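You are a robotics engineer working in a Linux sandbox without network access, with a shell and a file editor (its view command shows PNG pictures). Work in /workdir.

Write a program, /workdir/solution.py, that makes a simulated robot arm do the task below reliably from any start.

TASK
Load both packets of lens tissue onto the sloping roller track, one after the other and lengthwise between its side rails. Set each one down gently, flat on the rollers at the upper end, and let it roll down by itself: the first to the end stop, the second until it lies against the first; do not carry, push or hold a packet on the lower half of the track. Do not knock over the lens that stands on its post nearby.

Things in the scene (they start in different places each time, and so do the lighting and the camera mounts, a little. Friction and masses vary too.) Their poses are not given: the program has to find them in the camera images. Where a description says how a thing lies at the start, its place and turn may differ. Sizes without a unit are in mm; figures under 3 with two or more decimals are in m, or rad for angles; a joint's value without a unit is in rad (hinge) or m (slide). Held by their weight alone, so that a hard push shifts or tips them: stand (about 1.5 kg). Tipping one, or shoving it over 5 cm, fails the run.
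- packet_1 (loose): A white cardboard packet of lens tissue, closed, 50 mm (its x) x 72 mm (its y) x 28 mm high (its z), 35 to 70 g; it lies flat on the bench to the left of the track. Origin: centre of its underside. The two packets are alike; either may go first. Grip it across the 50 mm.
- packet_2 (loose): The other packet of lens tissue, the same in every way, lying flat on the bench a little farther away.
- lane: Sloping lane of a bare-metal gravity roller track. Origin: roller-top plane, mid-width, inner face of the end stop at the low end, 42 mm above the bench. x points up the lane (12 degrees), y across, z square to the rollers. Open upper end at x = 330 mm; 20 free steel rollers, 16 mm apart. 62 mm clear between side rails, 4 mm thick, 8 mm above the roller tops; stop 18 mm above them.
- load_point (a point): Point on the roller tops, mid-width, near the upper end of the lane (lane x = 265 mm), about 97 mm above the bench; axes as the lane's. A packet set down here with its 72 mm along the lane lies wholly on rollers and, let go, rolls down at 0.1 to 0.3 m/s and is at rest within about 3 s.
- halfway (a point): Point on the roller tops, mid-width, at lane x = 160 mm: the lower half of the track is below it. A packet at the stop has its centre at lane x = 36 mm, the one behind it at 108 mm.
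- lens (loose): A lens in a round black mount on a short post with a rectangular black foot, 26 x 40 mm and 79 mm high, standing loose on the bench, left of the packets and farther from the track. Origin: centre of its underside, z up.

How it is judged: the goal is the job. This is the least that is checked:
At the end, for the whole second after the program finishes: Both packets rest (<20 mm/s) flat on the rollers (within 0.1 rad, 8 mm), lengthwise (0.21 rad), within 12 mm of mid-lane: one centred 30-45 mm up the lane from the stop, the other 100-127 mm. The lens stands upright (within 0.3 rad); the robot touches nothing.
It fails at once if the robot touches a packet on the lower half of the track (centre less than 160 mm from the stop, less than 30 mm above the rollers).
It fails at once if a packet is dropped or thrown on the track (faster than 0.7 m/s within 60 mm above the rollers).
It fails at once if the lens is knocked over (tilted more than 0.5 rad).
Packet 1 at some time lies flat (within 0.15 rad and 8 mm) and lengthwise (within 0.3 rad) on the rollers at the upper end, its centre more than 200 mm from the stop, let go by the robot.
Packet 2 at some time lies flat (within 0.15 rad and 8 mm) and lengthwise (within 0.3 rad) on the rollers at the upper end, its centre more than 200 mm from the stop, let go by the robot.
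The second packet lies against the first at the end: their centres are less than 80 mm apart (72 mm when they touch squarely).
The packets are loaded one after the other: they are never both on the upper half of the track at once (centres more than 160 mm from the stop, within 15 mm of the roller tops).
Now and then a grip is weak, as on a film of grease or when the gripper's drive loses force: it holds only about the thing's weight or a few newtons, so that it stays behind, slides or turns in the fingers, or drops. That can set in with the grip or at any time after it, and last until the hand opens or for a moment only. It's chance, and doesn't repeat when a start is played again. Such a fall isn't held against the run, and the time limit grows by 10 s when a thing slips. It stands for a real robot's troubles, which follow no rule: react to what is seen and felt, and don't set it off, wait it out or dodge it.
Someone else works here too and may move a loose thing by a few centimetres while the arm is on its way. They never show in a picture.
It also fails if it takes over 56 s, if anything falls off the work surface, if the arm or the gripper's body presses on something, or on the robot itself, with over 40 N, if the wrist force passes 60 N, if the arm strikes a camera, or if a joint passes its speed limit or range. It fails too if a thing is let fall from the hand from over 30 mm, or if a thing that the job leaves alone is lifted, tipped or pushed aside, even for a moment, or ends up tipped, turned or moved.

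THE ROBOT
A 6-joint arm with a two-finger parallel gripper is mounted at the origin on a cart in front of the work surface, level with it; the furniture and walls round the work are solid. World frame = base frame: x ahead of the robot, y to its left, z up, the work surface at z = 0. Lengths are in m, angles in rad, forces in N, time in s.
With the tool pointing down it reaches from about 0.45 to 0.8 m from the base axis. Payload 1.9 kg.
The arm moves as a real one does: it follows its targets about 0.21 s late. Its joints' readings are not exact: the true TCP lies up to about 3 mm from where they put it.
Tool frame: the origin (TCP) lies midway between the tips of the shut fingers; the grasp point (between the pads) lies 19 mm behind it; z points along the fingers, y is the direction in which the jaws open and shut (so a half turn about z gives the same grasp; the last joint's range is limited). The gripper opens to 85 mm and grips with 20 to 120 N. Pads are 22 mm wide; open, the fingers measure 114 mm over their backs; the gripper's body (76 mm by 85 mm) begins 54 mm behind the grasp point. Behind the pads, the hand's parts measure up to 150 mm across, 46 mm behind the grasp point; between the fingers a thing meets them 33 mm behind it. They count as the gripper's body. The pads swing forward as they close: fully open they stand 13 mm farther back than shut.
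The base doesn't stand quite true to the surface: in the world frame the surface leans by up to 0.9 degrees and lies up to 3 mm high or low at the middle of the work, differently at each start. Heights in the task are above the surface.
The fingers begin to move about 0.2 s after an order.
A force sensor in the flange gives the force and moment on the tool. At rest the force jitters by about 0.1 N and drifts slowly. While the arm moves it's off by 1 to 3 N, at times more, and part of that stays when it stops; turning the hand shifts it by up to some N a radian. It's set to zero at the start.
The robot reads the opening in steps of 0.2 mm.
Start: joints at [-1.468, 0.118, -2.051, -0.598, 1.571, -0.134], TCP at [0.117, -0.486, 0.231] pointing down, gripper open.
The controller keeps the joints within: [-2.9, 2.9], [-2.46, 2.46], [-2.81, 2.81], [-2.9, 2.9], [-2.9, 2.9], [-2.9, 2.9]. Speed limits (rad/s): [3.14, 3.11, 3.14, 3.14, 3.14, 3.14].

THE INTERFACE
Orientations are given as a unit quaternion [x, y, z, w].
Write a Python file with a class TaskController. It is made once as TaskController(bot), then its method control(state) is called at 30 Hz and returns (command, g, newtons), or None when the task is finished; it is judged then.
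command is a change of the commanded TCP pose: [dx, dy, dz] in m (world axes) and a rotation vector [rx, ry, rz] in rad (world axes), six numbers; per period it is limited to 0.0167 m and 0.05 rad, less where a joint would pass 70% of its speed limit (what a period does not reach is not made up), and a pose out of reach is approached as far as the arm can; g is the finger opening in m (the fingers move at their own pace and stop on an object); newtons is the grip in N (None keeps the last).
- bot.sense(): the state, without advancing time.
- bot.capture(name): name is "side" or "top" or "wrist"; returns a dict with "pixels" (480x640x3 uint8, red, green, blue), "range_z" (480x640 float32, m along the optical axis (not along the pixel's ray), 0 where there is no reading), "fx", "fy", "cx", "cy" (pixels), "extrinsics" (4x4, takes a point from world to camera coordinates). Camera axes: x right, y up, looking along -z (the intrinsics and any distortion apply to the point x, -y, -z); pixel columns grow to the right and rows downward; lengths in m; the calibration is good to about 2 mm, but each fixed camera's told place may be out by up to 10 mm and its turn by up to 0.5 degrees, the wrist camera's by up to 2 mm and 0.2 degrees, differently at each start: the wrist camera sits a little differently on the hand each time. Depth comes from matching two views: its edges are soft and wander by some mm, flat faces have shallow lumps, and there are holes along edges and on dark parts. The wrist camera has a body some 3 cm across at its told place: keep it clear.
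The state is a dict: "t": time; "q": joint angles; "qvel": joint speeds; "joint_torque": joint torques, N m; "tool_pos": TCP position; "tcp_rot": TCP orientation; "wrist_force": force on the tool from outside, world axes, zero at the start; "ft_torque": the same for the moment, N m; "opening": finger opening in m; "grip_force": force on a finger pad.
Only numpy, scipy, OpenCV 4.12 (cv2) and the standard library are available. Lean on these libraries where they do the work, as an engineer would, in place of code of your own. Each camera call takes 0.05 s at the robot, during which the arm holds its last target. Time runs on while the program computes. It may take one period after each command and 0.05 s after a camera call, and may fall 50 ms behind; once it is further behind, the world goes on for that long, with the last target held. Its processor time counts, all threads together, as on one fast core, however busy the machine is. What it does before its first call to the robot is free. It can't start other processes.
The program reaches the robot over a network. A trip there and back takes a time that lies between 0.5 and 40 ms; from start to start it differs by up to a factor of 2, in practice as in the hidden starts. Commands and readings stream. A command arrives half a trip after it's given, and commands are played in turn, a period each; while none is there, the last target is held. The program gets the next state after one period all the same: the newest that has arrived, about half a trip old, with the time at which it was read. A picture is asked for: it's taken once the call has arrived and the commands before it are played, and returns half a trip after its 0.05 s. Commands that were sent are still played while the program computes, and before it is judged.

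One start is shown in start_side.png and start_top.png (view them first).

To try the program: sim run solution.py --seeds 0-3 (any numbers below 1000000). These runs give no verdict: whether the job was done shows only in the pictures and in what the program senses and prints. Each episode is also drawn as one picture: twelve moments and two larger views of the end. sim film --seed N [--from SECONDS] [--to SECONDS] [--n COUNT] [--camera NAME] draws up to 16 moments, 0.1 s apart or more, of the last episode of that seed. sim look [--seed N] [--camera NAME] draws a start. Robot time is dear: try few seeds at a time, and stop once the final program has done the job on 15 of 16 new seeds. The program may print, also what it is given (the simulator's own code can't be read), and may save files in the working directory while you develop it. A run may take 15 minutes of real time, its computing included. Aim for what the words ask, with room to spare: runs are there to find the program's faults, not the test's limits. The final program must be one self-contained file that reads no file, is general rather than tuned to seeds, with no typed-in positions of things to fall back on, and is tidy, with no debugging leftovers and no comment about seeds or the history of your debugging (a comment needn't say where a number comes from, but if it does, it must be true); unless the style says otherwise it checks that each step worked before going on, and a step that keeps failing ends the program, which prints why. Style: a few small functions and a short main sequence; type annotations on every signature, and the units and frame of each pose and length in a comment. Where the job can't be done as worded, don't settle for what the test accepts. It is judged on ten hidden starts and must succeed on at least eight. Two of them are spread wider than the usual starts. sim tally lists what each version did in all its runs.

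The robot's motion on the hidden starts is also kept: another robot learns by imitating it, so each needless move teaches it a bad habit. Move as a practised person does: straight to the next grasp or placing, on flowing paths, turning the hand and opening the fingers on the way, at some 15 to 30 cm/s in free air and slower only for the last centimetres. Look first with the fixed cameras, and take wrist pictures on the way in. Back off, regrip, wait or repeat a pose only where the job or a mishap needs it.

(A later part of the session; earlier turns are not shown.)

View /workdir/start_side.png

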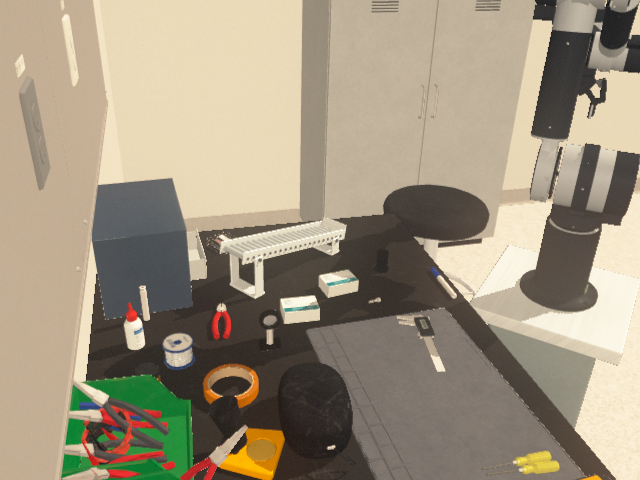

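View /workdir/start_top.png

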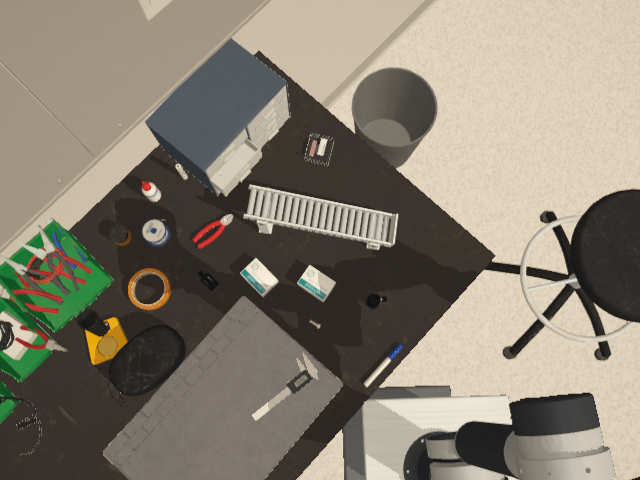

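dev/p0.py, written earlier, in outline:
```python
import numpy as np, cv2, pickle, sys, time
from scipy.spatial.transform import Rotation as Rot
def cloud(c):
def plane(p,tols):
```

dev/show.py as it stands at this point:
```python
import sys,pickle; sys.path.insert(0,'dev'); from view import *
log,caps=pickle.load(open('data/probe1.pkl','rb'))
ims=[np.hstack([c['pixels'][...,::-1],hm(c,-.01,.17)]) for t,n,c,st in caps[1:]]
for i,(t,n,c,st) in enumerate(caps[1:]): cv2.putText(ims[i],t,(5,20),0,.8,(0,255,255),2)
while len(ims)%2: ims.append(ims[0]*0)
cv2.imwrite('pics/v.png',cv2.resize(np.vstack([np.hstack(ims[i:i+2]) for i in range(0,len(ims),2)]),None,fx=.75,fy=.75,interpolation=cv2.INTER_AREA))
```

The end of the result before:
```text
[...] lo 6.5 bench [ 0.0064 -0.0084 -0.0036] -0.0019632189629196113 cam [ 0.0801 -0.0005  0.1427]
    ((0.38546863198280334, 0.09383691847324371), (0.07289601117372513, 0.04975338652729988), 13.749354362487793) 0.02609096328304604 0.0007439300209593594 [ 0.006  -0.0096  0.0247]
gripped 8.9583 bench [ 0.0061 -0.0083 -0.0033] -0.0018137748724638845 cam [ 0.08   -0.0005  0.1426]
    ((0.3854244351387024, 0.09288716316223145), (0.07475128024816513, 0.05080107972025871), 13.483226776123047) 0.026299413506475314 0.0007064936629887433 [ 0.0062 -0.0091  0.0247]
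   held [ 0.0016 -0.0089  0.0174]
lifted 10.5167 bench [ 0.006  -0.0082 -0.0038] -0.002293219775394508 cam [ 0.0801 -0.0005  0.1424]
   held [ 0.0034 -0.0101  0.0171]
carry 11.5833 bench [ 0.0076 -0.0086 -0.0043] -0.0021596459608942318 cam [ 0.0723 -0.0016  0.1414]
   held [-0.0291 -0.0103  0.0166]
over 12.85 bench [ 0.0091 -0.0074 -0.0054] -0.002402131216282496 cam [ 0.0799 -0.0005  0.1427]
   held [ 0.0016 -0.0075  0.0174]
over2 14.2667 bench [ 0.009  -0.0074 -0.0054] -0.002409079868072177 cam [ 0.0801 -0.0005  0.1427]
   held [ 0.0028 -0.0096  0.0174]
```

```bash
cd /workdir; cat > dev/an2.py <<'E'
import sys,pickle; sys.path.insert(0,'dev'); from p0 import *
np.set_printoptions(precision=4,suppress=True,linewidth=200)
log,caps=pickle.load(open('data/probe1.pkl','rb'))
b,cen,u,pk=survey(caps[0][2]); ly=np.arctan2(u[1],u[0])
R=Rot.from_euler('ZYX',[ly,-.2094,0]).as_matrix(); o=np.r_[cen-u*.16,.042]
rows=[]
for t,n,c,st in caps:
    if t not in('start','hi','carry','over','over2') or (n!='wrist' and t!='start'): continue
    L=(cloud(c)-o)@R; k=(c['range_z']>0)&(c['pixels'][...,1]>80)&(abs(L[...,2])<.03)&(abs(L[...,1])<.06)&(L[...,0]>-.03)&(L[...,0]<.37)
    p=L[k]; col=c['pixels'][k][:,::-1]
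    im=np.zeros((240,1700,3),np.uint8); s=2000
    a=((p[:,0]+.03)*s).astype(int); bb=((.06-p[:,1])*s).astype(int); im[bb,a]=col
    m=abs(p[:,1]+.0)<.015; im[((.03-p[m,2])*4000).astype(int),a[m]+820]=255
    cv2.putText(im,t,(5,20),0,.8,(0,255,255),2); 
    im2=np.zeros((240,240,3),np.uint8); im2[((.03-p[:,2])*4000).astype(int),bb]=255
    rows.append(np.hstack([im,im2]))
    q=p[m&(abs(p[:,2])<.014)]
    if len(q): print(t,np.percentile(q[:,2],[10,50,75,90,98]))
cv2.imwrite('pics/v.png',np.vstack(rows))
E
python3 dev/an2.py
```

View /workdir/pics/v.png

```text
start [-0.0137 -0.0118 -0.0103 -0.0082 -0.0049]
hi [-0.0094 -0.005  -0.0038 -0.0031 -0.0023]
carry [-0.0081 -0.0049 -0.0039 -0.0032  0.005 ]
over [-0.0084 -0.0055 -0.0046 -0.0038  0.002 ]
over2 [-0.0087 -0.0055 -0.0046 -0.0039  0.0043]
```

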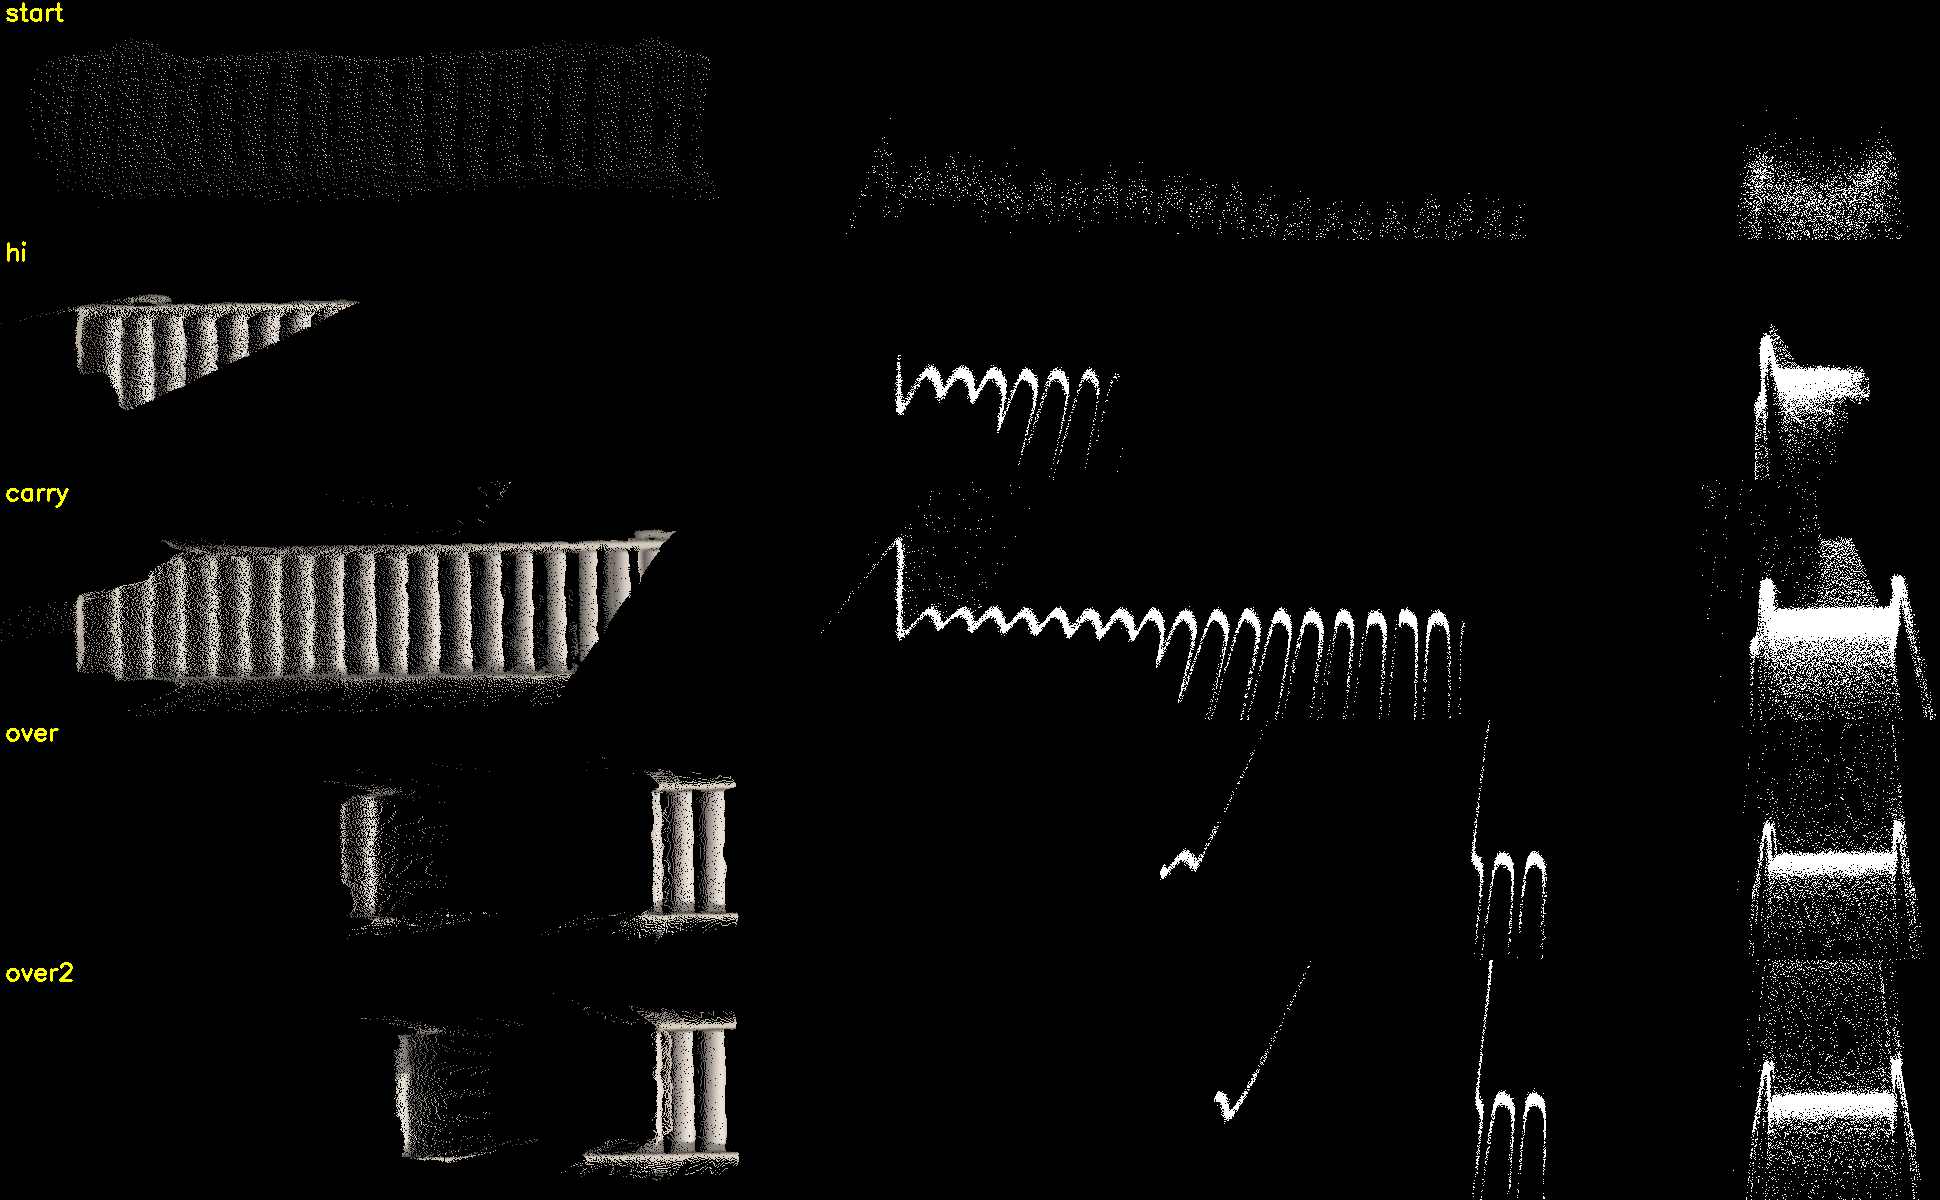

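```bash
cd /workdir; cat > solution.py <<'E'
"""Load two packets of lens tissue onto a gravity roller track.

Units are m, rad, s and N. A Pose is [x, y, z, yaw, pitch, roll] and a Frame is the same
thing as a 4x4 matrix; both are in the world frame unless a comment names another.
  hand:   origin at the TCP, x towards the wrist camera, z back along the fingers
  packet: origin at the centre of its upper face, x along that face, z out of it
  lane:   origin on the roller tops at the stop, x up the lane, z square to the rollers
  bench:  origin on the surface under the robot's base, z square to the surface
"""
from collections.abc import Callable, Generator, Iterable
from typing import Any, NamedTuple

import cv2
import numpy as np
from scipy.interpolate import BSpline
from scipy.spatial.transform import Rotation

Array = Pose = Frame = np.ndarray
Motion = Generator[Pose, None, Any]  # yields the hand's target, once a period

DT = 1 / 30  # s
PACKET = np.array([0.072, 0.050, 0.028])  # m: length, width, height
LANE_LENGTH, LANE_FOOT, SLOPE = 0.330, 0.042, np.radians(12)  # m, m above the bench, rad
RAIL_Y, RAIL_Z = 0.033, 0.008  # m, lane frame: middle of a rail's top
LOAD_X = 0.262  # m, lane frame: where a packet is set down
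HANDS_OFF_X = 0.180  # m, lane frame: a packet lower than this is never touched

GRIP_DEPTH = 0.018  # m, TCP below the packet's top: keeps the fingertips above the rails
OPEN, SHUT, GRIP_FORCE = 0.070, 0.030, 25.0  # m, m, N
HOVER_PICK, HOVER_PLACE = 0.036, 0.022  # m above the goal, where the last picture is taken
TRAVEL_Z = 0.165  # m above the bench: carries a packet clear of the track and the lens
CRUISE, SLOW, CREEP = 0.27, 0.07, 0.006  # m/s
ACCEL, TURN_RATE = 0.7, 1.2  # m/s^2, rad/s
TOUCH_FORCE, BUMP_FORCE = 2.5, 12.0  # N
ATTEMPTS = 5

FLIP = Rotation.from_euler("x", np.pi)  # between the tool frame and the hand frame


class Mishap(Exception):
    """A step did not work out."""


class View(NamedTuple):
    points: Array  # (rows, columns, 3) m, world frame; NaN where there is no depth
    light: Array  # (rows, columns) true where a pixel stands out from the dark bench
    camera: Frame


# ---------------------------------------------------------------- geometry

def frame(x: float = 0, y: float = 0, z: float = 0,
          yaw: float = 0, pitch: float = 0, roll: float = 0) -> Frame:
    """The Frame of a Pose."""
    matrix = np.eye(4)
    matrix[:3, :3] = Rotation.from_euler("ZYX", [yaw, pitch, roll]).as_matrix()
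    matrix[:3, 3] = x, y, z
    return matrix


def pose_of(matrix: Frame) -> Pose:
    """The Pose of a Frame."""
    return np.r_[matrix[:3, 3], Rotation.from_matrix(matrix[:3, :3]).as_euler("ZYX")]


def local(points: Array, origin: Frame) -> Array:
    """World points (..., 3) in the coordinates of the given frame."""
    origin = origin.astype(np.float32)
    return (points - origin[:3, 3]) @ origin[:3, :3]


def fit_plane(points: Array, tolerances: Iterable[float]) -> Frame:
    """A frame on the plane through points (n, 3), dropping outliers (m) in rounds."""
    design = np.c_[points[:, :2], np.ones(len(points))]
    keep = np.ones(len(points), bool)
    for tolerance in tolerances:
        a, b, c = np.linalg.lstsq(design[keep], points[keep, 2], rcond=None)[0]
        error = np.abs(design @ [a, b, c] - points[:, 2])
        keep = error <= max(tolerance, np.median(error[keep]))
    return frame(z=c, pitch=-np.arctan(a), roll=np.arctan(b / np.hypot(1, a)))


def ease(share: Array) -> Array:
    """A smooth rise from 0 to 1 as share goes from 0 to 1."""
    share = np.clip(share, 0, 1)
    return share * share * (3 - 2 * share)


# ---------------------------------------------------------------- perception

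def take_view(bot: Any, name: str) -> View:
    """Take a picture; the wrist camera is near enough to be used at half resolution."""
    shot = bot.capture(name)
    step = 2 if name == "wrist" else 1
    depth = shot["range_z"][::step, ::step]
    depth = np.where(depth > 0, depth, np.float32(np.nan))
    row, column = np.mgrid[:480:step, :640:step].astype(np.float32)
    rays = np.dstack([(column - shot["cx"]) / shot["fx"], (shot["cy"] - row) / shot["fy"],
                      -np.ones_like(row)]).astype(np.float32)
    camera = np.linalg.inv(shot["extrinsics"])
    points = local(rays * depth[..., None], shot["extrinsics"])
    red, green = (shot["pixels"][::step, ::step, k].astype(np.int16) for k in (0, 1))
    on_bench = green[np.abs(points[..., 2]) < 0.02]
    dark = np.percentile(on_bench if on_bench.size else green, 35)
    return View(points, (green > 1.6 * dark) | (green - red > 25), camera)


def blobs(mask: Array, least: int) -> list[Array]:
    """The connected parts of a mask that have at least that many pixels."""
    count, labels, stats, _ = cv2.connectedComponentsWithStats(mask.astype(np.uint8))
    return [labels == i for i in range(1, count) if stats[i, cv2.CC_STAT_AREA] >= least]


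def outline(points: Array) -> tuple[Frame, Array]:
    """The frame, x along it, and [length, width] of the rectangle round points (n, 3)."""
    (x, y), (along, across), degrees = cv2.minAreaRect(points[:, :2].astype(np.float32))
    yaw = np.radians(degrees) - (np.pi / 2 if across > along else 0)
    return frame(x, y, np.median(points[:, 2]), yaw), np.sort([along, across])[::-1]


def find_bench(view: View) -> Frame:
    """The work surface within the arm's reach."""
    x, y, z = view.points[::3, ::3].reshape(-1, 3).T
    near = (np.abs(z) < 0.035) & (x > 0.2) & (np.hypot(x, y) < 0.85)
    return fit_plane(np.c_[x, y, z][near], (0.015, 0.008, 0.005, 0.005))


def find_lane(view: View, bench: Frame) -> Frame:
    """Match the ramp to a height map of the bench, then fit its sides, foot and height."""
    cell, size, half = 0.008, 120, 26  # m; cells of reach; cells from a template's middle
    points = local(view.points[view.light], bench)
    points = points[(points[:, 2] > 0.02) & (points[:, 2] < 0.14) & (points[:, 0] > 0)
                    & (np.abs(points[:, :2]).max(1) < cell * (size - 1))]
    heights = np.zeros((size, 2 * size), np.float32)
    i, j = np.round(points[:, :2] / cell).astype(int).T
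    np.maximum.at(heights, (i, j + size), points[:, 2])
    dx, dy = np.mgrid[-half:half + 1, -half:half + 1] * cell
    matches = []
    for yaw in np.radians(np.arange(0, 360, 5)):
        x = dx * np.cos(yaw) + dy * np.sin(yaw) + LANE_LENGTH / 2
        y = np.abs(dy * np.cos(yaw) - dx * np.sin(yaw))
        length = (x > 0) & (x < LANE_LENGTH)
        ramp = (LANE_FOOT + x * np.sin(SLOPE)) * (y < RAIL_Y + cell / 2)
        cost = cv2.matchTemplate(heights, ramp.astype(np.float32), cv2.TM_SQDIFF,
                                 mask=(length & (y < 0.065)).astype(np.float32))
        lowest, _, (j, i), _ = cv2.minMaxLoc(cost)
        matches.append((lowest / np.sum(ramp[length] ** 2), i + half, j + half - size, yaw))
    cost, i, j, yaw = min(matches)
    if cost > 0.5:
        raise Mishap("the track is not in sight")
    lane = (bench @ frame(i * cell, j * cell, LANE_FOOT, yaw)
            @ frame(-LANE_LENGTH / 2 * np.cos(SLOPE), pitch=-SLOPE))
    for _ in range(3):
        x, y, z = local(view.points[view.light], lane).T
        deck = (np.abs(z) < 0.014) & (np.abs(y) < 0.055) & (x > -0.03) & (x < LANE_LENGTH - 0.02)
        x, y, z = x[deck], y[deck], z[deck]
        stations = np.arange(0.05, LANE_LENGTH - 0.06, 0.02)
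        middles = [np.percentile(y[np.abs(x - s) < 0.015], [3, 97]).mean() for s in stations]
        skew, side = np.polyfit(stations, middles, 1)
        lane = lane @ frame(np.percentile(x, 1) + 0.002, side, np.median(z), skew)
    return lane


def fit_lane(view: View, lane: Frame) -> Frame | None:
    """Correct a lane's height, side and heading from a wrist view of both its rails."""
    x, y, z = local(view.points[view.light], lane).T
    deck = (x > 0.12) & (x < LANE_LENGTH + 0.02) & (np.abs(y) < 0.065) & (np.abs(z) < 0.025)
    x, y, z = x[deck] - LOAD_X, y[deck], z[deck]
    if len(z) < 400:
        return None
    counts, edges = np.histogram(z, np.arange(-0.016, 0.016, 0.001))
    crest = edges[np.convolve(counts, np.ones(3), "same").argmax()]
    top = np.percentile(z[np.abs(z - crest) < 0.003], 75)
    ridge = np.abs(z - top - RAIL_Z) < 0.004
    x, y = x[ridge], y[ridge]
    sides = np.arange(-0.03, 0.03, 0.001)
    support = [(np.abs(y - sides[:, None] - rail) < 0.004).sum(1) for rail in (-RAIL_Y, RAIL_Y)]
    side, skew = sides[np.prod(support, 0).argmax()], 0.0
    for tolerance in (0.006, 0.004, 0.003):
        off = y - side - skew * x
        rails = [np.abs(off - rail) < tolerance for rail in (-RAIL_Y, RAIL_Y)]
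        if min(rail.sum() for rail in rails) < 25:
            return None
        centres = np.array([[x[rail].mean(), y[rail].mean()] for rail in rails])
        along, across = np.hstack([[x[rail] - cx, y[rail] - cy]
                                   for rail, (cx, cy) in zip(rails, centres)])
        skew = np.mean(along * across) / (np.mean(along ** 2) + 0.02 ** 2)  # damped if short
        side = np.mean(centres[:, 1] - skew * centres[:, 0])
    return lane @ frame(LOAD_X, side, top, skew) @ frame(-LOAD_X)


def spot_packets(view: View, bench: Frame, lane: Frame) -> list[Frame]:
    """Rough frames of the packets lying on the bench or the track, best match first."""
    points, in_lane = local(view.points, bench), local(view.points, lane)
    over_track = ((np.abs(in_lane[..., 0] - LANE_LENGTH / 2) < LANE_LENGTH / 2 + 0.02)
                  & (np.abs(in_lane[..., 1]) < 0.05))
    height = np.where(over_track, in_lane[..., 2] - 0.004, points[..., 2])
    in_reach = np.hypot(points[..., 0], points[..., 1]) < 0.8
    found = []
    for blob in blobs(view.light & in_reach & (height > 0.014) & (height < 0.08), 200):
        face, size = outline(points[blob])
        misfit = np.abs(np.r_[size, np.median(height[blob])] - PACKET)
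        if misfit.max() < 0.012:
            found.append((misfit.sum(), bench @ face))
    return [face for _, face in sorted(found, key=lambda item: item[0])]


def fit_packet(view: View, guess: Frame) -> Frame | None:
    """The packet nearest to a guess in a wrist view, with x on the same side as the guess's."""
    points = local(view.points, guess)
    near = view.light & (np.hypot(points[..., 0], points[..., 1]) < 0.13)
    found = []
    for seed in blobs(near & (np.abs(points[..., 2]) < 0.014), 600):
        plane = fit_plane(points[seed][::4], (0.006, 0.003, 0.002, 0.002))
        flat = local(points, plane)
        mask = (near & (np.abs(flat[..., 2]) < 0.0025)).astype(np.uint8)
        mask = cv2.morphologyEx(cv2.medianBlur(mask, 3), cv2.MORPH_OPEN, np.ones((5, 5)))
        for blob in blobs(mask, 600):
            face, size = outline(flat[blob & (np.abs(flat[..., 2]) < 0.0025)])
            if np.all(np.abs(size - PACKET[:2]) < [0.010, 0.006]):
                face = plane @ face
                found.append(face if face[0, 0] > 0 else face @ frame(yaw=np.pi))
    if not found:
        return None
    return guess @ min(found, key=lambda face: np.linalg.norm(face[:3, 3]))


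def lane_cover(view: View, lane: Frame, start: float, end: float) -> float:
    """The share of the lane between two lane x (m) on which a packet is seen."""
    x, y, z = local(view.points[view.light], lane).T
    on_top = (np.abs(y) < 0.015) & (np.abs(z - PACKET[2]) < 0.014)
    counts, _ = np.histogram(x[on_top], np.linspace(start, end, round((end - start) / 0.008) + 1))
    return float(np.mean(counts > 8))


# ---------------------------------------------------------------- paths

def route(start: Pose, via: list[Array], goal: Pose, speeds: tuple[float, float] = (0, 0),
          turn: tuple[float, float] = (0, 1), limit: float = CRUISE) -> Array:
    """Hand poses, one a period, on a curve that rounds off the via points (m, world).

    speeds are at the start and the end (m/s); the hand turns between two shares of the way.
    """
    corners = np.array([start[:3], *via, goal[:3]])
    degree = min(2, len(corners) - 1)
    knots = np.r_[[0] * degree, np.linspace(0, 1, len(corners) - degree + 1), [1] * degree]
    path = BSpline(knots, corners, degree)(np.linspace(0, 1, 150))
    chords = np.diff(path, axis=0)
    step = np.maximum(np.linalg.norm(chords, axis=1), 1e-7)
    share = np.r_[0, np.cumsum(step)] / step.sum()
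    angles = start[3:] + np.outer(ease((share - turn[0]) / (turn[1] - turn[0])), (goal - start)[3:])
    bend = np.linalg.norm(np.gradient(chords / step[:, None], axis=0), axis=1) / step
    spin = np.linalg.norm(np.diff(angles, axis=0), axis=1) / step
    allowed = np.minimum(np.sqrt(1.5 * ACCEL / (bend + 1e-6)), TURN_RATE / (spin + 1e-6))
    speed = np.r_[speeds[0], np.minimum(allowed[1:], limit), speeds[1]]
    for i in range(1, len(speed)):
        speed[i] = min(speed[i], np.sqrt(speed[i - 1] ** 2 + 2 * ACCEL * step[i - 1]))
    for i in reversed(range(len(step))):
        speed[i] = min(speed[i], np.sqrt(speed[i + 1] ** 2 + 2 * ACCEL * step[i]))
    times = np.r_[0, np.cumsum(2 * step / (speed[1:] + speed[:-1]))]
    ticks = np.linspace(0, times[-1], max(1, round(times[-1] / DT)) + 1)[1:]
    return np.array([np.interp(ticks, times, axis) for axis in np.c_[path, angles].T]).T


def arc_between(start: Array, end: Array) -> list[Array]:
    """Via points (m, world) that lead a long move round the base instead of close past it."""
    bearings = np.arctan2([start[1], end[1]], [start[0], end[0]])
    radii = np.hypot([start[0], end[0]], [start[1], end[1]])
    count = int(abs(bearings[1] - bearings[0]) / 0.7)
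    via = []
    for share in np.linspace(0, 1, count + 2)[1:-1]:
        bearing, radius, z = (np.interp(share, [0, 1], ends)
                              for ends in (bearings, radii, [start[2], end[2]]))
        via.append(np.array([radius * np.cos(bearing), radius * np.sin(bearing), z]))
    return via


# ---------------------------------------------------------------- the robot

class TaskController:
    def __init__(self, bot: Any) -> None:
        self.bot = bot
        self.state = bot.sense()
        self.target = self.hand()  # the pose commanded so far
        self.opening = self.state["opening"]  # m, as ordered
        self.force = np.zeros(3)  # N, world axes: the wrist force, lightly smoothed
        self.holding = False
        self.program = self.run()

    def control(self, state: dict) -> tuple[Array, float, float] | None:
        self.state = state
        self.force += 0.6 * (state["wrist_force"] - self.force)
        wanted = next(self.program, None)
        if wanted is None:
            return None
        change = wanted - self.target
        change /= max(1, np.linalg.norm(change[:3]) / 0.016, np.abs(change[3:]).sum() / 0.049)
        before = Rotation.from_euler("ZYX", self.target[3:])
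        self.target = self.target + change
        turn = Rotation.from_euler("ZYX", self.target[3:]) * before.inv()
        return np.r_[change[:3], turn.as_rotvec()], self.opening, GRIP_FORCE

    def run(self) -> Motion:
        """The main sequence; after a mishap, look what is left to do and carry on."""
        for attempt in range(ATTEMPTS):
            try:
                packets = (yield from self.recover()) if attempt else self.survey()
                while packets:
                    yield from self.pick(packets.pop(0))
                    self.check_lane_free()
                    yield from self.place()
                yield from self.watch_arrival()
                print("Both packets lie at the stop.")
                return
            except Mishap as mishap:
                print(f"{self.state['t']:.1f} s: {mishap}")
        print(f"Giving up after {ATTEMPTS} attempts.")

    # ------------------------------------------------------------ steps

    def survey(self) -> list[Frame]:
        """Find the track and the packets, nearest first, and the camera's place on the hand."""
        self.mount = np.linalg.inv(frame(*self.hand())) @ take_view(self.bot, "wrist").camera
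        view = take_view(self.bot, "top")
        self.bench = find_bench(view)
        self.lane = self.lane_from_top = find_lane(view, self.bench)
        packets = spot_packets(view, self.bench, self.lane)[:2]
        if len(packets) < 2:
            raise Mishap("two packets are not in sight")
        return sorted(packets, key=lambda packet: np.linalg.norm(packet[:3, 3] - self.target[:3]))

    def pick(self, packet: Frame) -> Motion:
        """Come down over a packet, steering by the wrist camera, and grip it."""
        def aim() -> Frame:
            nonlocal packet
            seen = fit_packet(take_view(self.bot, "wrist"), packet)
            if seen is None:
                raise Mishap("the packet is not where it was")
            packet = seen
            return packet @ frame(z=-GRIP_DEPTH)

        easy = self.lane[:3, 0] + 0.8 * packet[:3, 3] / np.linalg.norm(packet[:3, 3])
        if packet[:3, 0] @ easy < 0:  # of the two grasps, take the one with less wrist turning
            packet = packet @ frame(yaw=np.pi)
        self.opening = OPEN
        grasp = yield from self.approach(packet @ frame(z=-GRIP_DEPTH), HOVER_PICK, aim)
        yield from self.follow(route(self.target, [], pose_of(grasp), (SLOW, 0), limit=SLOW))
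        yield from self.wait(0.1)
        self.opening = SHUT
        yield from self.wait(1.2, lambda: self.state["grip_force"] > GRIP_FORCE / 2)
        if abs(self.state["opening"] - PACKET[1]) > 0.004 or self.state["grip_force"] < 8:
            raise Mishap("the fingers have no firm grip on the packet")
        self.holding = True

    def check_lane_free(self) -> None:
        """The packet loaded before must have left the upper half."""
        view = take_view(self.bot, "top")
        if lane_cover(view, self.lane_from_top, HANDS_OFF_X, LANE_LENGTH) > 0.25:
            raise Mishap("a packet has stopped on the upper half of the track")

    def place(self) -> Motion:
        """Carry the packet to the upper end, set it on the rollers and let go."""
        hold = frame(z=GRIP_DEPTH)  # the packet in the hand frame

        def goal() -> Frame:
            return self.lane @ frame(LOAD_X, z=PACKET[2]) @ np.linalg.inv(hold)

        def aim() -> Frame:
            nonlocal hold
            view = take_view(self.bot, "wrist")
            hand = view.camera @ np.linalg.inv(self.mount)
            packet, lane = fit_packet(view, hand @ hold), fit_lane(view, self.lane)
            if packet is None or lane is None:
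                raise Mishap("the packet or the rails are not in sight")
            hold, self.lane = np.linalg.inv(hand) @ packet, lane
            return goal()

        seat = yield from self.approach(goal(), HOVER_PLACE, aim)
        yield from self.touch_down(seat)
        yield from self.release()

    def watch_arrival(self) -> Motion:
        """Lift the hand away and wait until both packets lie at the stop."""
        away = pose_of(frame(*self.target) @ frame(z=0.07))
        away[4:] = 0
        yield from self.follow(route(self.target, [], away, turn=(0.3, 1), limit=0.15))
        for _ in range(8):
            yield from self.wait(0.4)
            view = take_view(self.bot, "top")
            if lane_cover(view, self.lane_from_top, 0.012, 1.7 * PACKET[0]) > 0.9:
                yield from self.wait(0.8)
                return
        raise Mishap("the packets have not both come to the stop")

    def recover(self) -> Motion:
        raise Mishap("no recovery")
        yield

    # ------------------------------------------------------------ moves

    def approach(self, goal: Frame, hover: float, aim: Callable[[], Frame]) -> Motion:
        """Move up, over and down to hover (m) above a goal that aim() corrects on the way."""
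        def above(low: Frame) -> Array:
            rise = (TRAVEL_Z - local(low[:3, 3], self.bench)[2]) / low[2, 2]
            return low[:3, 3] + low[:3, 2] * max(rise, 0.06)

        here, end = frame(*self.target), pose_of(goal @ frame(z=hover))
        via = [above(here)] if here[2, 3] < TRAVEL_Z else []
        via += arc_between(via[0] if via else self.target, above(goal)) + [above(goal)]
        poses = route(self.target, via, end, (0, SLOW), (0.15 if len(via) == 2 else 0, 0.8))
        early, late = poses[:-16], poses[-16:]
        yield from self.follow(early)
        shift = pose_of(aim() @ frame(z=hover)) - end
        yield from self.follow(late + np.outer(ease(np.linspace(0, 1, len(late))), shift))
        for _ in range(3):
            goal = aim()
            end = pose_of(goal @ frame(z=hover))
            shift = end - self.target
            if np.linalg.norm(shift[:2]) < 0.004 and np.abs(shift[3:]).max() < 0.06:
                return goal
            yield from self.follow(route(self.target, [], end))
            yield from self.wait(0.15)
        raise Mishap("the hand does not settle over its goal")

    def touch_down(self, seat: Frame) -> Motion:
        """Lower the held packet until it touches; seat is the hand's frame expected then."""
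        normal, unloaded = seat[:3, 2], self.force.copy()
        near, past = (pose_of(seat @ frame(z=z)) for z in (0.002, -0.004))
        poses = np.r_[route(self.target, [], near, (SLOW, CREEP), limit=SLOW),
                      route(near, [], past, (CREEP, CREEP), limit=CREEP), [past] * 8]
        yield from self.follow(poses, lambda: (self.force - unloaded) @ normal > TOUCH_FORCE)
        gap = local(self.hand()[:3], seat)[2]
        yield self.target - np.r_[normal * (local(self.target[:3], seat)[2] - gap), 0, 0, 0]
        if gap > 0.005:
            raise Mishap("the packet touched too early")

    def release(self) -> Motion:
        """Open the fingers and wait until they are clear of the packet."""
        self.opening, self.holding = OPEN, False
        yield from self.wait(1.0, lambda: self.state["opening"] > PACKET[1] + 0.004)

    def follow(self, poses: Iterable[Pose], until: Callable[[], bool] = lambda: False) -> Motion:
        """Play poses, watching for a lost packet and for collisions."""
        for pose in poses:
            if self.holding and self.state["opening"] < PACKET[1] - 0.006:
                self.holding = False
                raise Mishap("the packet slipped out of the fingers")
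            if until():
                return
            if np.linalg.norm(self.force) > BUMP_FORCE:
                raise Mishap("the hand ran into something")
            yield pose

    def wait(self, seconds: float, until: Callable[[], bool] = lambda: False) -> Motion:
        """Hold still for that long at most."""
        for _ in range(round(seconds / DT)):
            if until():
                return
            yield self.target

    def hand(self) -> Pose:
        """The hand's pose as the joints report it."""
        turn = Rotation.from_quat(self.state["tcp_rot"]) * FLIP
        return np.r_[self.state["tool_pos"], turn.as_euler("ZYX")]
E
cat > dev/off.py <<'E'
import sys,pickle,time; sys.path.insert(0,'.'); from solution import *
np.set_printoptions(precision=4,suppress=True,linewidth=200)
class B:
    def __init__(s,c): s.c=c
    def capture(s,n): return s.c
V=lambda c,n: take_view(B(c),n)
if __name__=='__main__':
  for k in range(12):
    d=pickle.load(open(f'data/start{k}.pkl','rb')); t=time.process_time()
    v=V(d['top'],'top'); t1=time.process_time(); b=find_bench(v); l=find_lane(v,b); t2=time.process_time(); p=spot_packets(v,b,l); t3=time.process_time()
    print(k,pose_of(l),[pose_of(q)[:4] for q in p],lane_cover(v,l,0.012,.33),np.diff([t,t1,t2,t3]))
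  log,caps=pickle.load(open('data/probe1.pkl','rb'))
  g=p[0] if p[0][1,3]<.15 else p[1]
  for t,n,c,st in caps:
    if n!='wrist': continue
    t0=time.process_time(); v=V(c,n); hand=frame(*st['tool_pos'],*(Rotation.from_quat(st['tcp_rot'])*FLIP).as_euler('ZYX'))
    if t=='hi': mount=np.linalg.inv(hand)@v.camera
    hand=v.camera@np.linalg.inv(mount)
    a=fit_packet(v,g); t1=time.process_time(); h=fit_packet(v,hand@frame(z=.018)); L=fit_lane(v,l)
    print(t,round(t1-t0,3),None if a is None else pose_of(a),'held',None if h is None else pose_of(np.linalg.inv(hand)@h),'lane',None if L is None else pose_of(np.linalg.inv(l@frame(LOAD_X))@L@frame(LOAD_X)))
E
OMP_NUM_THREADS=1 OPENBLAS_NUM_THREADS=1 python3 dev/off.py
```

```text
0 [ 0.5146  0.0286  0.028   1.3709 -0.2219  0.0124] [array([0.4256, 0.3522, 0.0324, 0.3889]), array([0.3991, 0.2177, 0.0287, 0.8214])] 0.025 [0.0138 0.1648 0.0085]
1 [ 0.6139  0.0903  0.0169  1.7617 -0.2204  0.0104] [array([0.4524, 0.2038, 0.0212, 0.9061]), array([0.4384, 0.365 , 0.0175, 1.3774])] 0.0 [0.0089 0.1648 0.0081]
2 [ 0.5313  0.0581  0.0314  1.3985 -0.2272 -0.0011] [array([0.4144, 0.2315, 0.0294, 0.2   ]), array([0.4384, 0.3679, 0.0321, 0.5758])] 0.0 [0.0093 0.1602 0.0085]
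3 [ 0.5847  0.0095  0.0298  1.6145 -0.2087 -0.0192] [array([0.4432, 0.1345, 0.0265, 0.4645]), array([0.4461, 0.312 , 0.0241, 1.1617])] 0.0 [0.006  0.1682 0.0086]
4 [ 0.5167 -0.0145  0.0255  1.388  -0.2059  0.0172] [array([0.4108, 0.1578, 0.0237, 0.253 ]), array([0.4335, 0.3149, 0.0216, 0.8756])] 0.0 [0.0059 0.1628 0.0075]
5 [ 0.5321  0.0705  0.0204  1.4685 -0.2241  0.0073] [array([0.4112, 0.2088, 0.0202, 0.2288]), array([0.4064, 0.3632, 0.0247, 0.7466])] 0.0 [0.0084 0.1557 0.0078]
6 [ 0.5463  0.0554  0.0268  1.5157 -0.2101  0.0084] [array([0.4157, 0.234 , 0.0251, 0.5917]), array([0.4354, 0.3666, 0.0259, 1.4039])] 0.0 [0.0055 0.1607 0.0074]
7 [ 0.5587  0.04    0.0344  1.4593 -0.2255 -0.003 ] [array([0.4587, 0.3602, 0.0345, 0.7779]), array([0.4272, 0.1914, 0.0322, 0.9847])] 0.0 [0.0065 0.1606 0.0082]
8 [ 0.624   0.0386  0.0319  1.7119 -0.2115 -0.0029] [array([0.4511, 0.2986, 0.0289, 1.4982]), array([0.456 , 0.1404, 0.0268, 1.4665])] 0.0 [0.0066 0.17   0.0086]
9 [ 0.5017 -0.0378  0.0293  1.415  -0.2036  0.0071] [array([0.3907, 0.1154, 0.0252, 0.9663]), array([0.3975, 0.2642, 0.0245, 0.764 ])] 0.0 [0.0073 0.1623 0.0085]
10 [ 0.5357 -0.0139  0.0236  1.4381 -0.2231  0.0082] [array([0.4283, 0.1491, 0.0222, 0.9767]), array([0.4246, 0.2977, 0.0245, 0.793 ])] 0.0 [0.0056 0.1698 0.0082]
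11 [ 0.4992 -0.0629  0.0246  1.3746 -0.2058  0.0054] [array([0.419 , 0.2701, 0.0196, 0.9018]), array([0.376 , 0.093 , 0.0183, 0.2037]), array([ 0.2665,  0.7079,  0.008 , -0.9685])] 0.0 [0.0057 0.1669 0.0089]
hi 0.01 [ 0.3855  0.0939  0.0256  0.2284 -0.0038 -0.0129] held None lane None
moving 0.006 [ 0.3856  0.0941  0.0258  0.2345 -0.0027 -0.0094] held None lane None
lo 0.007 [ 0.3856  0.0941  0.0261  0.2238 -0.0033 -0.0094] held None lane None
gripped 0.007 [ 0.3861  0.093   0.0263  0.2315 -0.0033 -0.0107] held [ 0.0002 -0.0007  0.0174 -0.0086 -0.0012 -0.0102] lane None
lifted 0.003 None held [ 0.0004 -0.0008  0.0174 -0.0046 -0.0022 -0.0078] lane None
carry 0.003 None held [ 0.0003 -0.0009  0.0174 -0.0074 -0.0015 -0.0075] lane [ 0.     -0.0031  0.0144  0.0153  0.      0.    ]
over 0.003 None held [ 0.0004 -0.0006  0.0174 -0.0249 -0.002  -0.0108] lane [ 0.     -0.0051  0.0141  0.0169  0.      0.    ]
over2 0.003 None held [ 0.0004 -0.0008  0.0173 -0.0046 -0.0028 -0.0089] lane [ 0.     -0.0044  0.0141  0.0127  0.      0.    ]
```

```bash
cd /workdir; python3 - <<'E'
s=open('solution.py').read()
a=s.index("    lane = (bench @ frame(i * cell"); b=s.index("def fit_lane")
s=s[:a]+'''    foot = bench @ frame(i * cell, j * cell, LANE_FOOT, yaw) @ frame(-LANE_LENGTH / 2)
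    for _ in range(3):
        x, y, z = local(view.points[view.light], foot @ frame(pitch=-SLOPE)).T
        deck = (np.abs(z + 0.004) < 0.015) & (np.abs(y) < 0.055) & (x > -0.035)
        x, y = x[deck], y[deck]
        stations = np.arange(0.05, LANE_LENGTH - 0.06, 0.02)
        middles = [np.percentile(y[np.abs(x - s) < 0.015], [3, 97]).mean() for s in stations]
        skew, side = np.polyfit(stations, middles, 1)
        foot = foot @ frame(np.percentile(x, 1) + 0.004, side, yaw=skew)
    return foot @ frame(pitch=-SLOPE)


'''+s[b:]
s=s.replace("then fit its sides, foot and height.","then fit its sides and its low end.")
s=s.replace("in_lane[..., 2] - 0.004, points","in_lane[..., 2], points")
a=s.index("    def run(self)")
s=s[:a]+'''    def run(self) -> Motion:
        """The main sequence; after a mishap, look what is left to do and carry on."""
        for attempt in range(ATTEMPTS):
            try:
                packets = (yield from self.recover()) if attempt else self.survey()
                for packet in packets:
                    yield from self.pick(packet)
                    yield from self.place()
                yield from self.withdraw()
                yield from self.watch_arrival()
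                print("Both packets lie at the stop.")
                return
            except Mishap as mishap:
                print(f"{self.state['t']:.1f} s: {mishap}")
        print(f"Giving up after {ATTEMPTS} attempts.")

    # ------------------------------------------------------------ steps

    def survey(self) -> list[Frame]:
        """Find the track and the packets, nearest first, and the camera's place on the hand."""
        self.mount = np.linalg.inv(frame(*self.hand())) @ take_view(self.bot, "wrist").camera
        view = take_view(self.bot, "top")
        self.bench = find_bench(view)
        self.lane = self.lane_from_top = find_lane(view, self.bench)
        packets = spot_packets(view, self.bench, self.lane)[:2]
        if len(packets) < 2:
            raise Mishap("two packets are not in sight")
        return sorted(packets, key=lambda packet: np.linalg.norm(packet[:3, 3] - self.target[:3]))

    def pick(self, packet: Frame) -> Motion:
        """Come down over a packet, steering by the wrist camera, and grip it."""
        def aim() -> Frame:
            seen = fit_packet(take_view(self.bot, "wrist"), self.source)
            if seen is None:
                raise Mishap("the packet is not where it was")
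            self.source = seen
            return seen @ frame(z=-GRIP_DEPTH)

        easy = self.lane[:3, 0] + 0.8 * packet[:3, 3] / np.linalg.norm(packet[:3, 3])
        self.source = packet if packet[:3, 0] @ easy > 0 else packet @ frame(yaw=np.pi)
        self.opening, self.hold = OPEN, frame(z=GRIP_DEPTH)
        grasp = yield from self.approach(self.source @ frame(z=-GRIP_DEPTH), HOVER_PICK, aim)
        yield from self.follow(route(self.target, [], pose_of(grasp), (SLOW, 0), limit=SLOW))
        top = take_view(self.bot, "top")
        if lane_cover(top, self.lane_from_top, HANDS_OFF_X, LANE_LENGTH) > 0.25:
            raise Mishap("a packet has stopped on the upper half of the track")
        self.opening = SHUT
        yield from self.wait(1.2, lambda: self.state["grip_force"] > GRIP_FORCE / 2)
        if abs(self.state["opening"] - PACKET[1]) > 0.004 or self.state["grip_force"] < 8:
            raise Mishap("the fingers have no firm grip on the packet")
        self.holding = True

    def place(self) -> Motion:
        """Carry the packet to the upper end, set it on the rollers and let go."""
        def seat() -> Frame:
            return self.lane @ frame(LOAD_X, z=PACKET[2]) @ np.linalg.inv(self.hold)

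        def aim() -> Frame:
            view = take_view(self.bot, "wrist")
            hand = view.camera @ np.linalg.inv(self.mount)
            packet, lane = fit_packet(view, hand @ self.hold), fit_lane(view, self.lane)
            if packet is None or lane is None:
                raise Mishap("the packet or the rails are not in sight")
            x, y, z, _, pitch, roll = pose_of(np.linalg.inv(hand) @ packet)
            self.hold, self.lane = frame(x, y, z, 0, pitch, roll), lane  # the pads fix its yaw
            return seat()

        yield from self.set_down((yield from self.approach(seat(), HOVER_PLACE, aim)), 0.002)

    def withdraw(self) -> Motion:
        """Open the fingers, lift the hand to travelling height and stand it upright."""
        self.opening = OPEN
        yield from self.wait(1.0, lambda: self.state["opening"] > PACKET[1] + 0.004)
        if self.target[2] < TRAVEL_Z:
            away = np.r_[self.above(frame(*self.target)), self.target[3], 0, 0]
            yield from self.follow(route(self.target, [], away, turn=(0.3, 1), limit=0.15))

    def watch_arrival(self) -> Motion:
        """Wait until both packets lie at the stop."""
        for _ in range(8):
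            yield from self.wait(0.4)
            view = take_view(self.bot, "top")
            if lane_cover(view, self.lane_from_top, 0.012, 1.7 * PACKET[0]) > 0.9:
                yield from self.wait(0.8)
                return
        raise Mishap("the packets have not both come to the stop")

    def recover(self) -> Motion:
        """Empty the hand, and return the packets that are still to be loaded."""
        raise Mishap("no recovery")
        yield

    # ------------------------------------------------------------ moves

    def above(self, low: Frame) -> Array:
        """The point (m, world) at travelling height on a frame's z axis."""
        rise = (TRAVEL_Z - local(low[:3, 3], self.bench)[2]) / low[2, 2]
        return low[:3, 3] + low[:3, 2] * max(rise, 0.06)

    def approach(self, goal: Frame, hover: float, aim: Callable[[], Frame]) -> Motion:
        """Move up, over and down to hover (m) above a goal that aim() corrects on the way."""
        end, low = pose_of(goal @ frame(z=hover)), self.target[2] < TRAVEL_Z - 0.01
        via = [self.above(frame(*self.target))] if low else []
        via += arc_between(via[0] if low else self.target, self.above(goal)) + [self.above(goal)]
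        poses = route(self.target, via, end, (0, SLOW), (0.15 if low else 0, 0.8))
        early, late = poses[:-16], poses[-16:]
        yield from self.follow(early)
        shift = pose_of(aim() @ frame(z=hover)) - end
        yield from self.follow(late + np.outer(ease(np.linspace(0, 1, len(late))), shift))
        for _ in range(3):
            goal = aim()
            end = pose_of(goal @ frame(z=hover))
            shift = end - self.target
            if np.linalg.norm(shift[:2]) < 0.004 and np.abs(shift[3:]).max() < 0.06:
                return goal
            yield from self.follow(route(self.target, [], end))
            yield from self.wait(0.15)
        raise Mishap("the hand does not settle over its goal")

    def set_down(self, seat: Frame, doubt: float) -> Motion:
        """Lower the packet until it touches, within doubt (m) of the hand frame seat; let go."""
        normal, unloaded = seat[:3, 2], self.force.copy()
        near, past = (pose_of(seat @ frame(z=z)) for z in (doubt, -0.004))
        poses = np.r_[route(self.target, [], near, (SLOW, CREEP), limit=SLOW),
                      route(near, [], past, (CREEP, CREEP), limit=CREEP), [past] * 8]
        yield from self.follow(poses, lambda: (self.force - unloaded) @ normal > TOUCH_FORCE)
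        gap = local(self.hand()[:3], seat)[2]
        yield self.target + np.r_[normal * (gap - local(self.target[:3], seat)[2]), 0, 0, 0]
        if gap > doubt + 0.003:
            raise Mishap("the packet touched too early")
        self.opening, self.holding = OPEN, False
        yield from self.wait(1.0, lambda: self.state["opening"] > PACKET[1] + 0.004)

'''+s[s.index("    def follow(self"):]
open('solution.py','w').write(s)
E
OMP_NUM_THREADS=1 python3 dev/off.py | cut -c1-200
cat > dev/shim.py <<'E'

import pickle as _pk, os as _os
_TC=TaskController
class _Bot:
    def __init__(s,b,d): s.b=b; s.d=d; s.n=0
    def sense(s): return s.b.sense()
    def capture(s,n):
        c=s.b.capture(n); _pk.dump((n,c,s.b.sense()),open(f'{s.d}/c{s.n:02d}.pkl','wb')); s.n+=1; return c
class TaskController(_TC):
    def __init__(s,bot):
        k=0
        while True:
            d=f'/workdir/data/run{k:03d}'
            try: _os.mkdir(d); break
            except FileExistsError: k+=1
        print('log',d); s._f=open(d+'/log.pkl','wb')
        super().__init__(_Bot(bot,d))
    def control(s,st):
        r=super().control(st); _pk.dump((st,s.target,s.opening,s.holding),s._f); s._f.flush(); return r
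    def approach(s,goal,hover,aim):
        def a2():
            g=aim(); d=pose_of(g)-pose_of(a2.g); a2.g=g
            print(f"  {s.state['t']:.2f} aim {'place' if s.holding else 'pick'} shift",(d[:3]*1e3).round(1),np.degrees(d[3:]).round(1),'hold',(pose_of(s.hold)[:3]*1e3).round(1) if s.holding else '',np.degrees(pose_of(s.hold)[4:]).round(1) if s.holding else ''); return g
        a2.g=goal
        return (yield from super().approach(goal,hover,a2))
    def set_down(s,seat,doubt):
        f0=s.force.copy(); pk=0; gap=None
        for p in super().set_down(seat,doubt):
            pk=max(pk,(s.state['wrist_force']-f0)@seat[:3,2])
            if not s.holding and gap is None: gap=local(s.hand()[:3],seat)[2]
            yield p
        print(f"  {s.state['t']:.2f} set down gap {gap*1e3:.1f} peak {pk:.1f}")
E
cat > dev/go.sh <<'E'
cd /workdir; cat solution.py dev/shim.py $2 > dev/logged.py; sim run dev/logged.py --seeds $1
E
sh dev/go.sh 1
```

```text
0 [ 0.5152  0.0293  0.0423  1.3753 -0.222   0.0074] [array([0.4256, 0.3522, 0.0324, 0.3889]), array([0.3991, 0.2177, 0.0287, 0.8214])] 0.0 [0.0174 0.1763 0.0096]
1 [ 0.6152  0.0899  0.0301  1.7686 -0.2205  0.0144] [array([0.4524, 0.2038, 0.0212, 0.9061]), array([0.4384, 0.365 , 0.0175, 1.3774])] 0.0 [0.0097 0.1762 0.0087]
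2 [ 0.5314  0.0618  0.0457  1.4027 -0.2272 -0.0008] [array([0.4144, 0.2315, 0.0294, 0.2   ]), array([0.4384, 0.3679, 0.0321, 0.5758])] 0.0 [0.0083 0.1744 0.0093]
3 [ 0.584   0.0095  0.0422  1.6159 -0.2089 -0.0106] [array([0.4432, 0.1345, 0.0265, 0.4645]), array([0.4461, 0.312 , 0.0241, 1.1617])] 0.0 [0.0081 0.1881 0.012 ]
4 [ 0.5173 -0.0148  0.0376  1.3911 -0.206   0.0162] [array([0.4108, 0.1578, 0.0237, 0.253 ]), array([0.4335, 0.3149, 0.0216, 0.8756])] 0.0 [0.0078 0.1824 0.0104]
5 [ 0.5335  0.0706  0.0353  1.4774 -0.2241  0.0043] [array([0.4112, 0.2088, 0.0202, 0.2288]), array([0.4064, 0.3632, 0.0247, 0.7466])] 0.0 [0.0102 0.1738 0.0101]
6 [ 0.5457  0.0547  0.0394  1.5141 -0.2102  0.0158] [array([0.4157, 0.234 , 0.0251, 0.5917]), array([0.4354, 0.3666, 0.0259, 1.4039])] 0.0 [0.0065 0.1802 0.01  ]
7 [ 0.5578  0.0393  0.0465  1.4597 -0.2256 -0.0084] [array([0.4587, 0.3602, 0.0345, 0.7779]), array([0.4272, 0.1914, 0.0322, 0.9847])] 0.0 [0.0105 0.1761 0.0107]
8 [ 0.6247  0.0381  0.0438  1.7171 -0.2119  0.0087] [array([0.4511, 0.2986, 0.0289, 1.4982]), array([0.456 , 0.1404, 0.0268, 1.4665])] 0.0 [0.0105 0.1747 0.01  ]
9 [ 0.5021 -0.0385  0.0419  1.4186 -0.2037  0.0115] [array([0.3907, 0.1154, 0.0252, 0.9663]), array([0.3975, 0.2642, 0.0245, 0.764 ])] 0.0 [0.0064 0.1776 0.0126]
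10 [ 0.5366 -0.0145  0.0345  1.4437 -0.2234  0.0176] [array([0.4283, 0.1491, 0.0222, 0.9767]), array([0.4246, 0.2977, 0.0245, 0.793 ])] 0.0 [0.0074 0.1788 0.0096]
11 [ 0.5002 -0.0612  0.0356  1.3805 -0.2059  0.001 ] [array([0.419 , 0.2701, 0.0196, 0.9018]), array([0.376 , 0.093 , 0.0183, 0.2037]), array([ 0.2665,  0.7079,  0.008 , -0.9685])] 0.0 [0.0064 0.1755 
hi 0.012 [ 0.3855  0.0939  0.0256  0.2284 -0.0038 -0.0129] held None lane None
moving 0.007 [ 0.3856  0.0941  0.0258  0.2345 -0.0027 -0.0094] held None lane None
lo 0.008 [ 0.3856  0.0941  0.0261  0.2238 -0.0033 -0.0094] held None lane None
gripped 0.009 [ 0.3861  0.093   0.0263  0.2315 -0.0033 -0.0107] held [ 0.0002 -0.0007  0.0174 -0.0086 -0.0012 -0.0102] lane None
lifted 0.006 None held [ 0.0004 -0.0008  0.0174 -0.0046 -0.0022 -0.0078] lane None
carry 0.006 None held [ 0.0003 -0.0009  0.0174 -0.0074 -0.0015 -0.0075] lane [ 0.     -0.004   0.0039  0.0106  0.      0.    ]
over 0.005 None held [ 0.0004 -0.0006  0.0174 -0.0249 -0.002  -0.0108] lane [ 0.     -0.006   0.0035  0.0118  0.      0.    ]
over2 0.005 None held [ 0.0004 -0.0008  0.0173 -0.0046 -0.0028 -0.0089] lane [-0.     -0.0055  0.0036  0.0089  0.      0.    ]
seed 1: ran (12.7 s, 0.23 s of it while the program computed)
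  peaks (forces smoothed over 0.04 s; joint_speed as a share of its limit): {'wrist_N': 5.44, 'joint_speed': 0.38}
  printed:
    log /workdir/data/run000
      3.52 aim pick shift [  3.5 -10.2   6.5] [-0.6  0.4 -0.1] hold  
      4.11 aim pick shift [ 0.7 -0.8  0.6] [-1.8  0.2 -0.6] hold  
      6.23 aim place shift [-0.1 -3.4  8. ] [-0.5  0.2 -0.1] hold [ 1.5  1.  17.6] [-0.2  0.2]
      6.83 aim place shift [ 1.5  0.3 -0.6] [-0.2 -0.1  0. ] hold [ 1.6  1.2 17.6] [-0.1  0.3]
      8.10 set down gap 1.1 peak 7.1
      8.87 aim pick shift [  1.1 -13.2  10.4] [-2.3  0.7 -0.1] hold  
      9.47 aim pick shift [-0.2  0.4  0.5] [-1.5  0.1 -0.4] hold  
    11.3 s: the packet or the rails are not in sight
    11.3 s: no recovery
    11.3 s: no recovery
    11.3 s: no recovery
    11.3 s: no recovery
    Giving up after 5 attempts.
seed 1 drawn, picture: /workdir/pics/film_16_1.png
1 run
```

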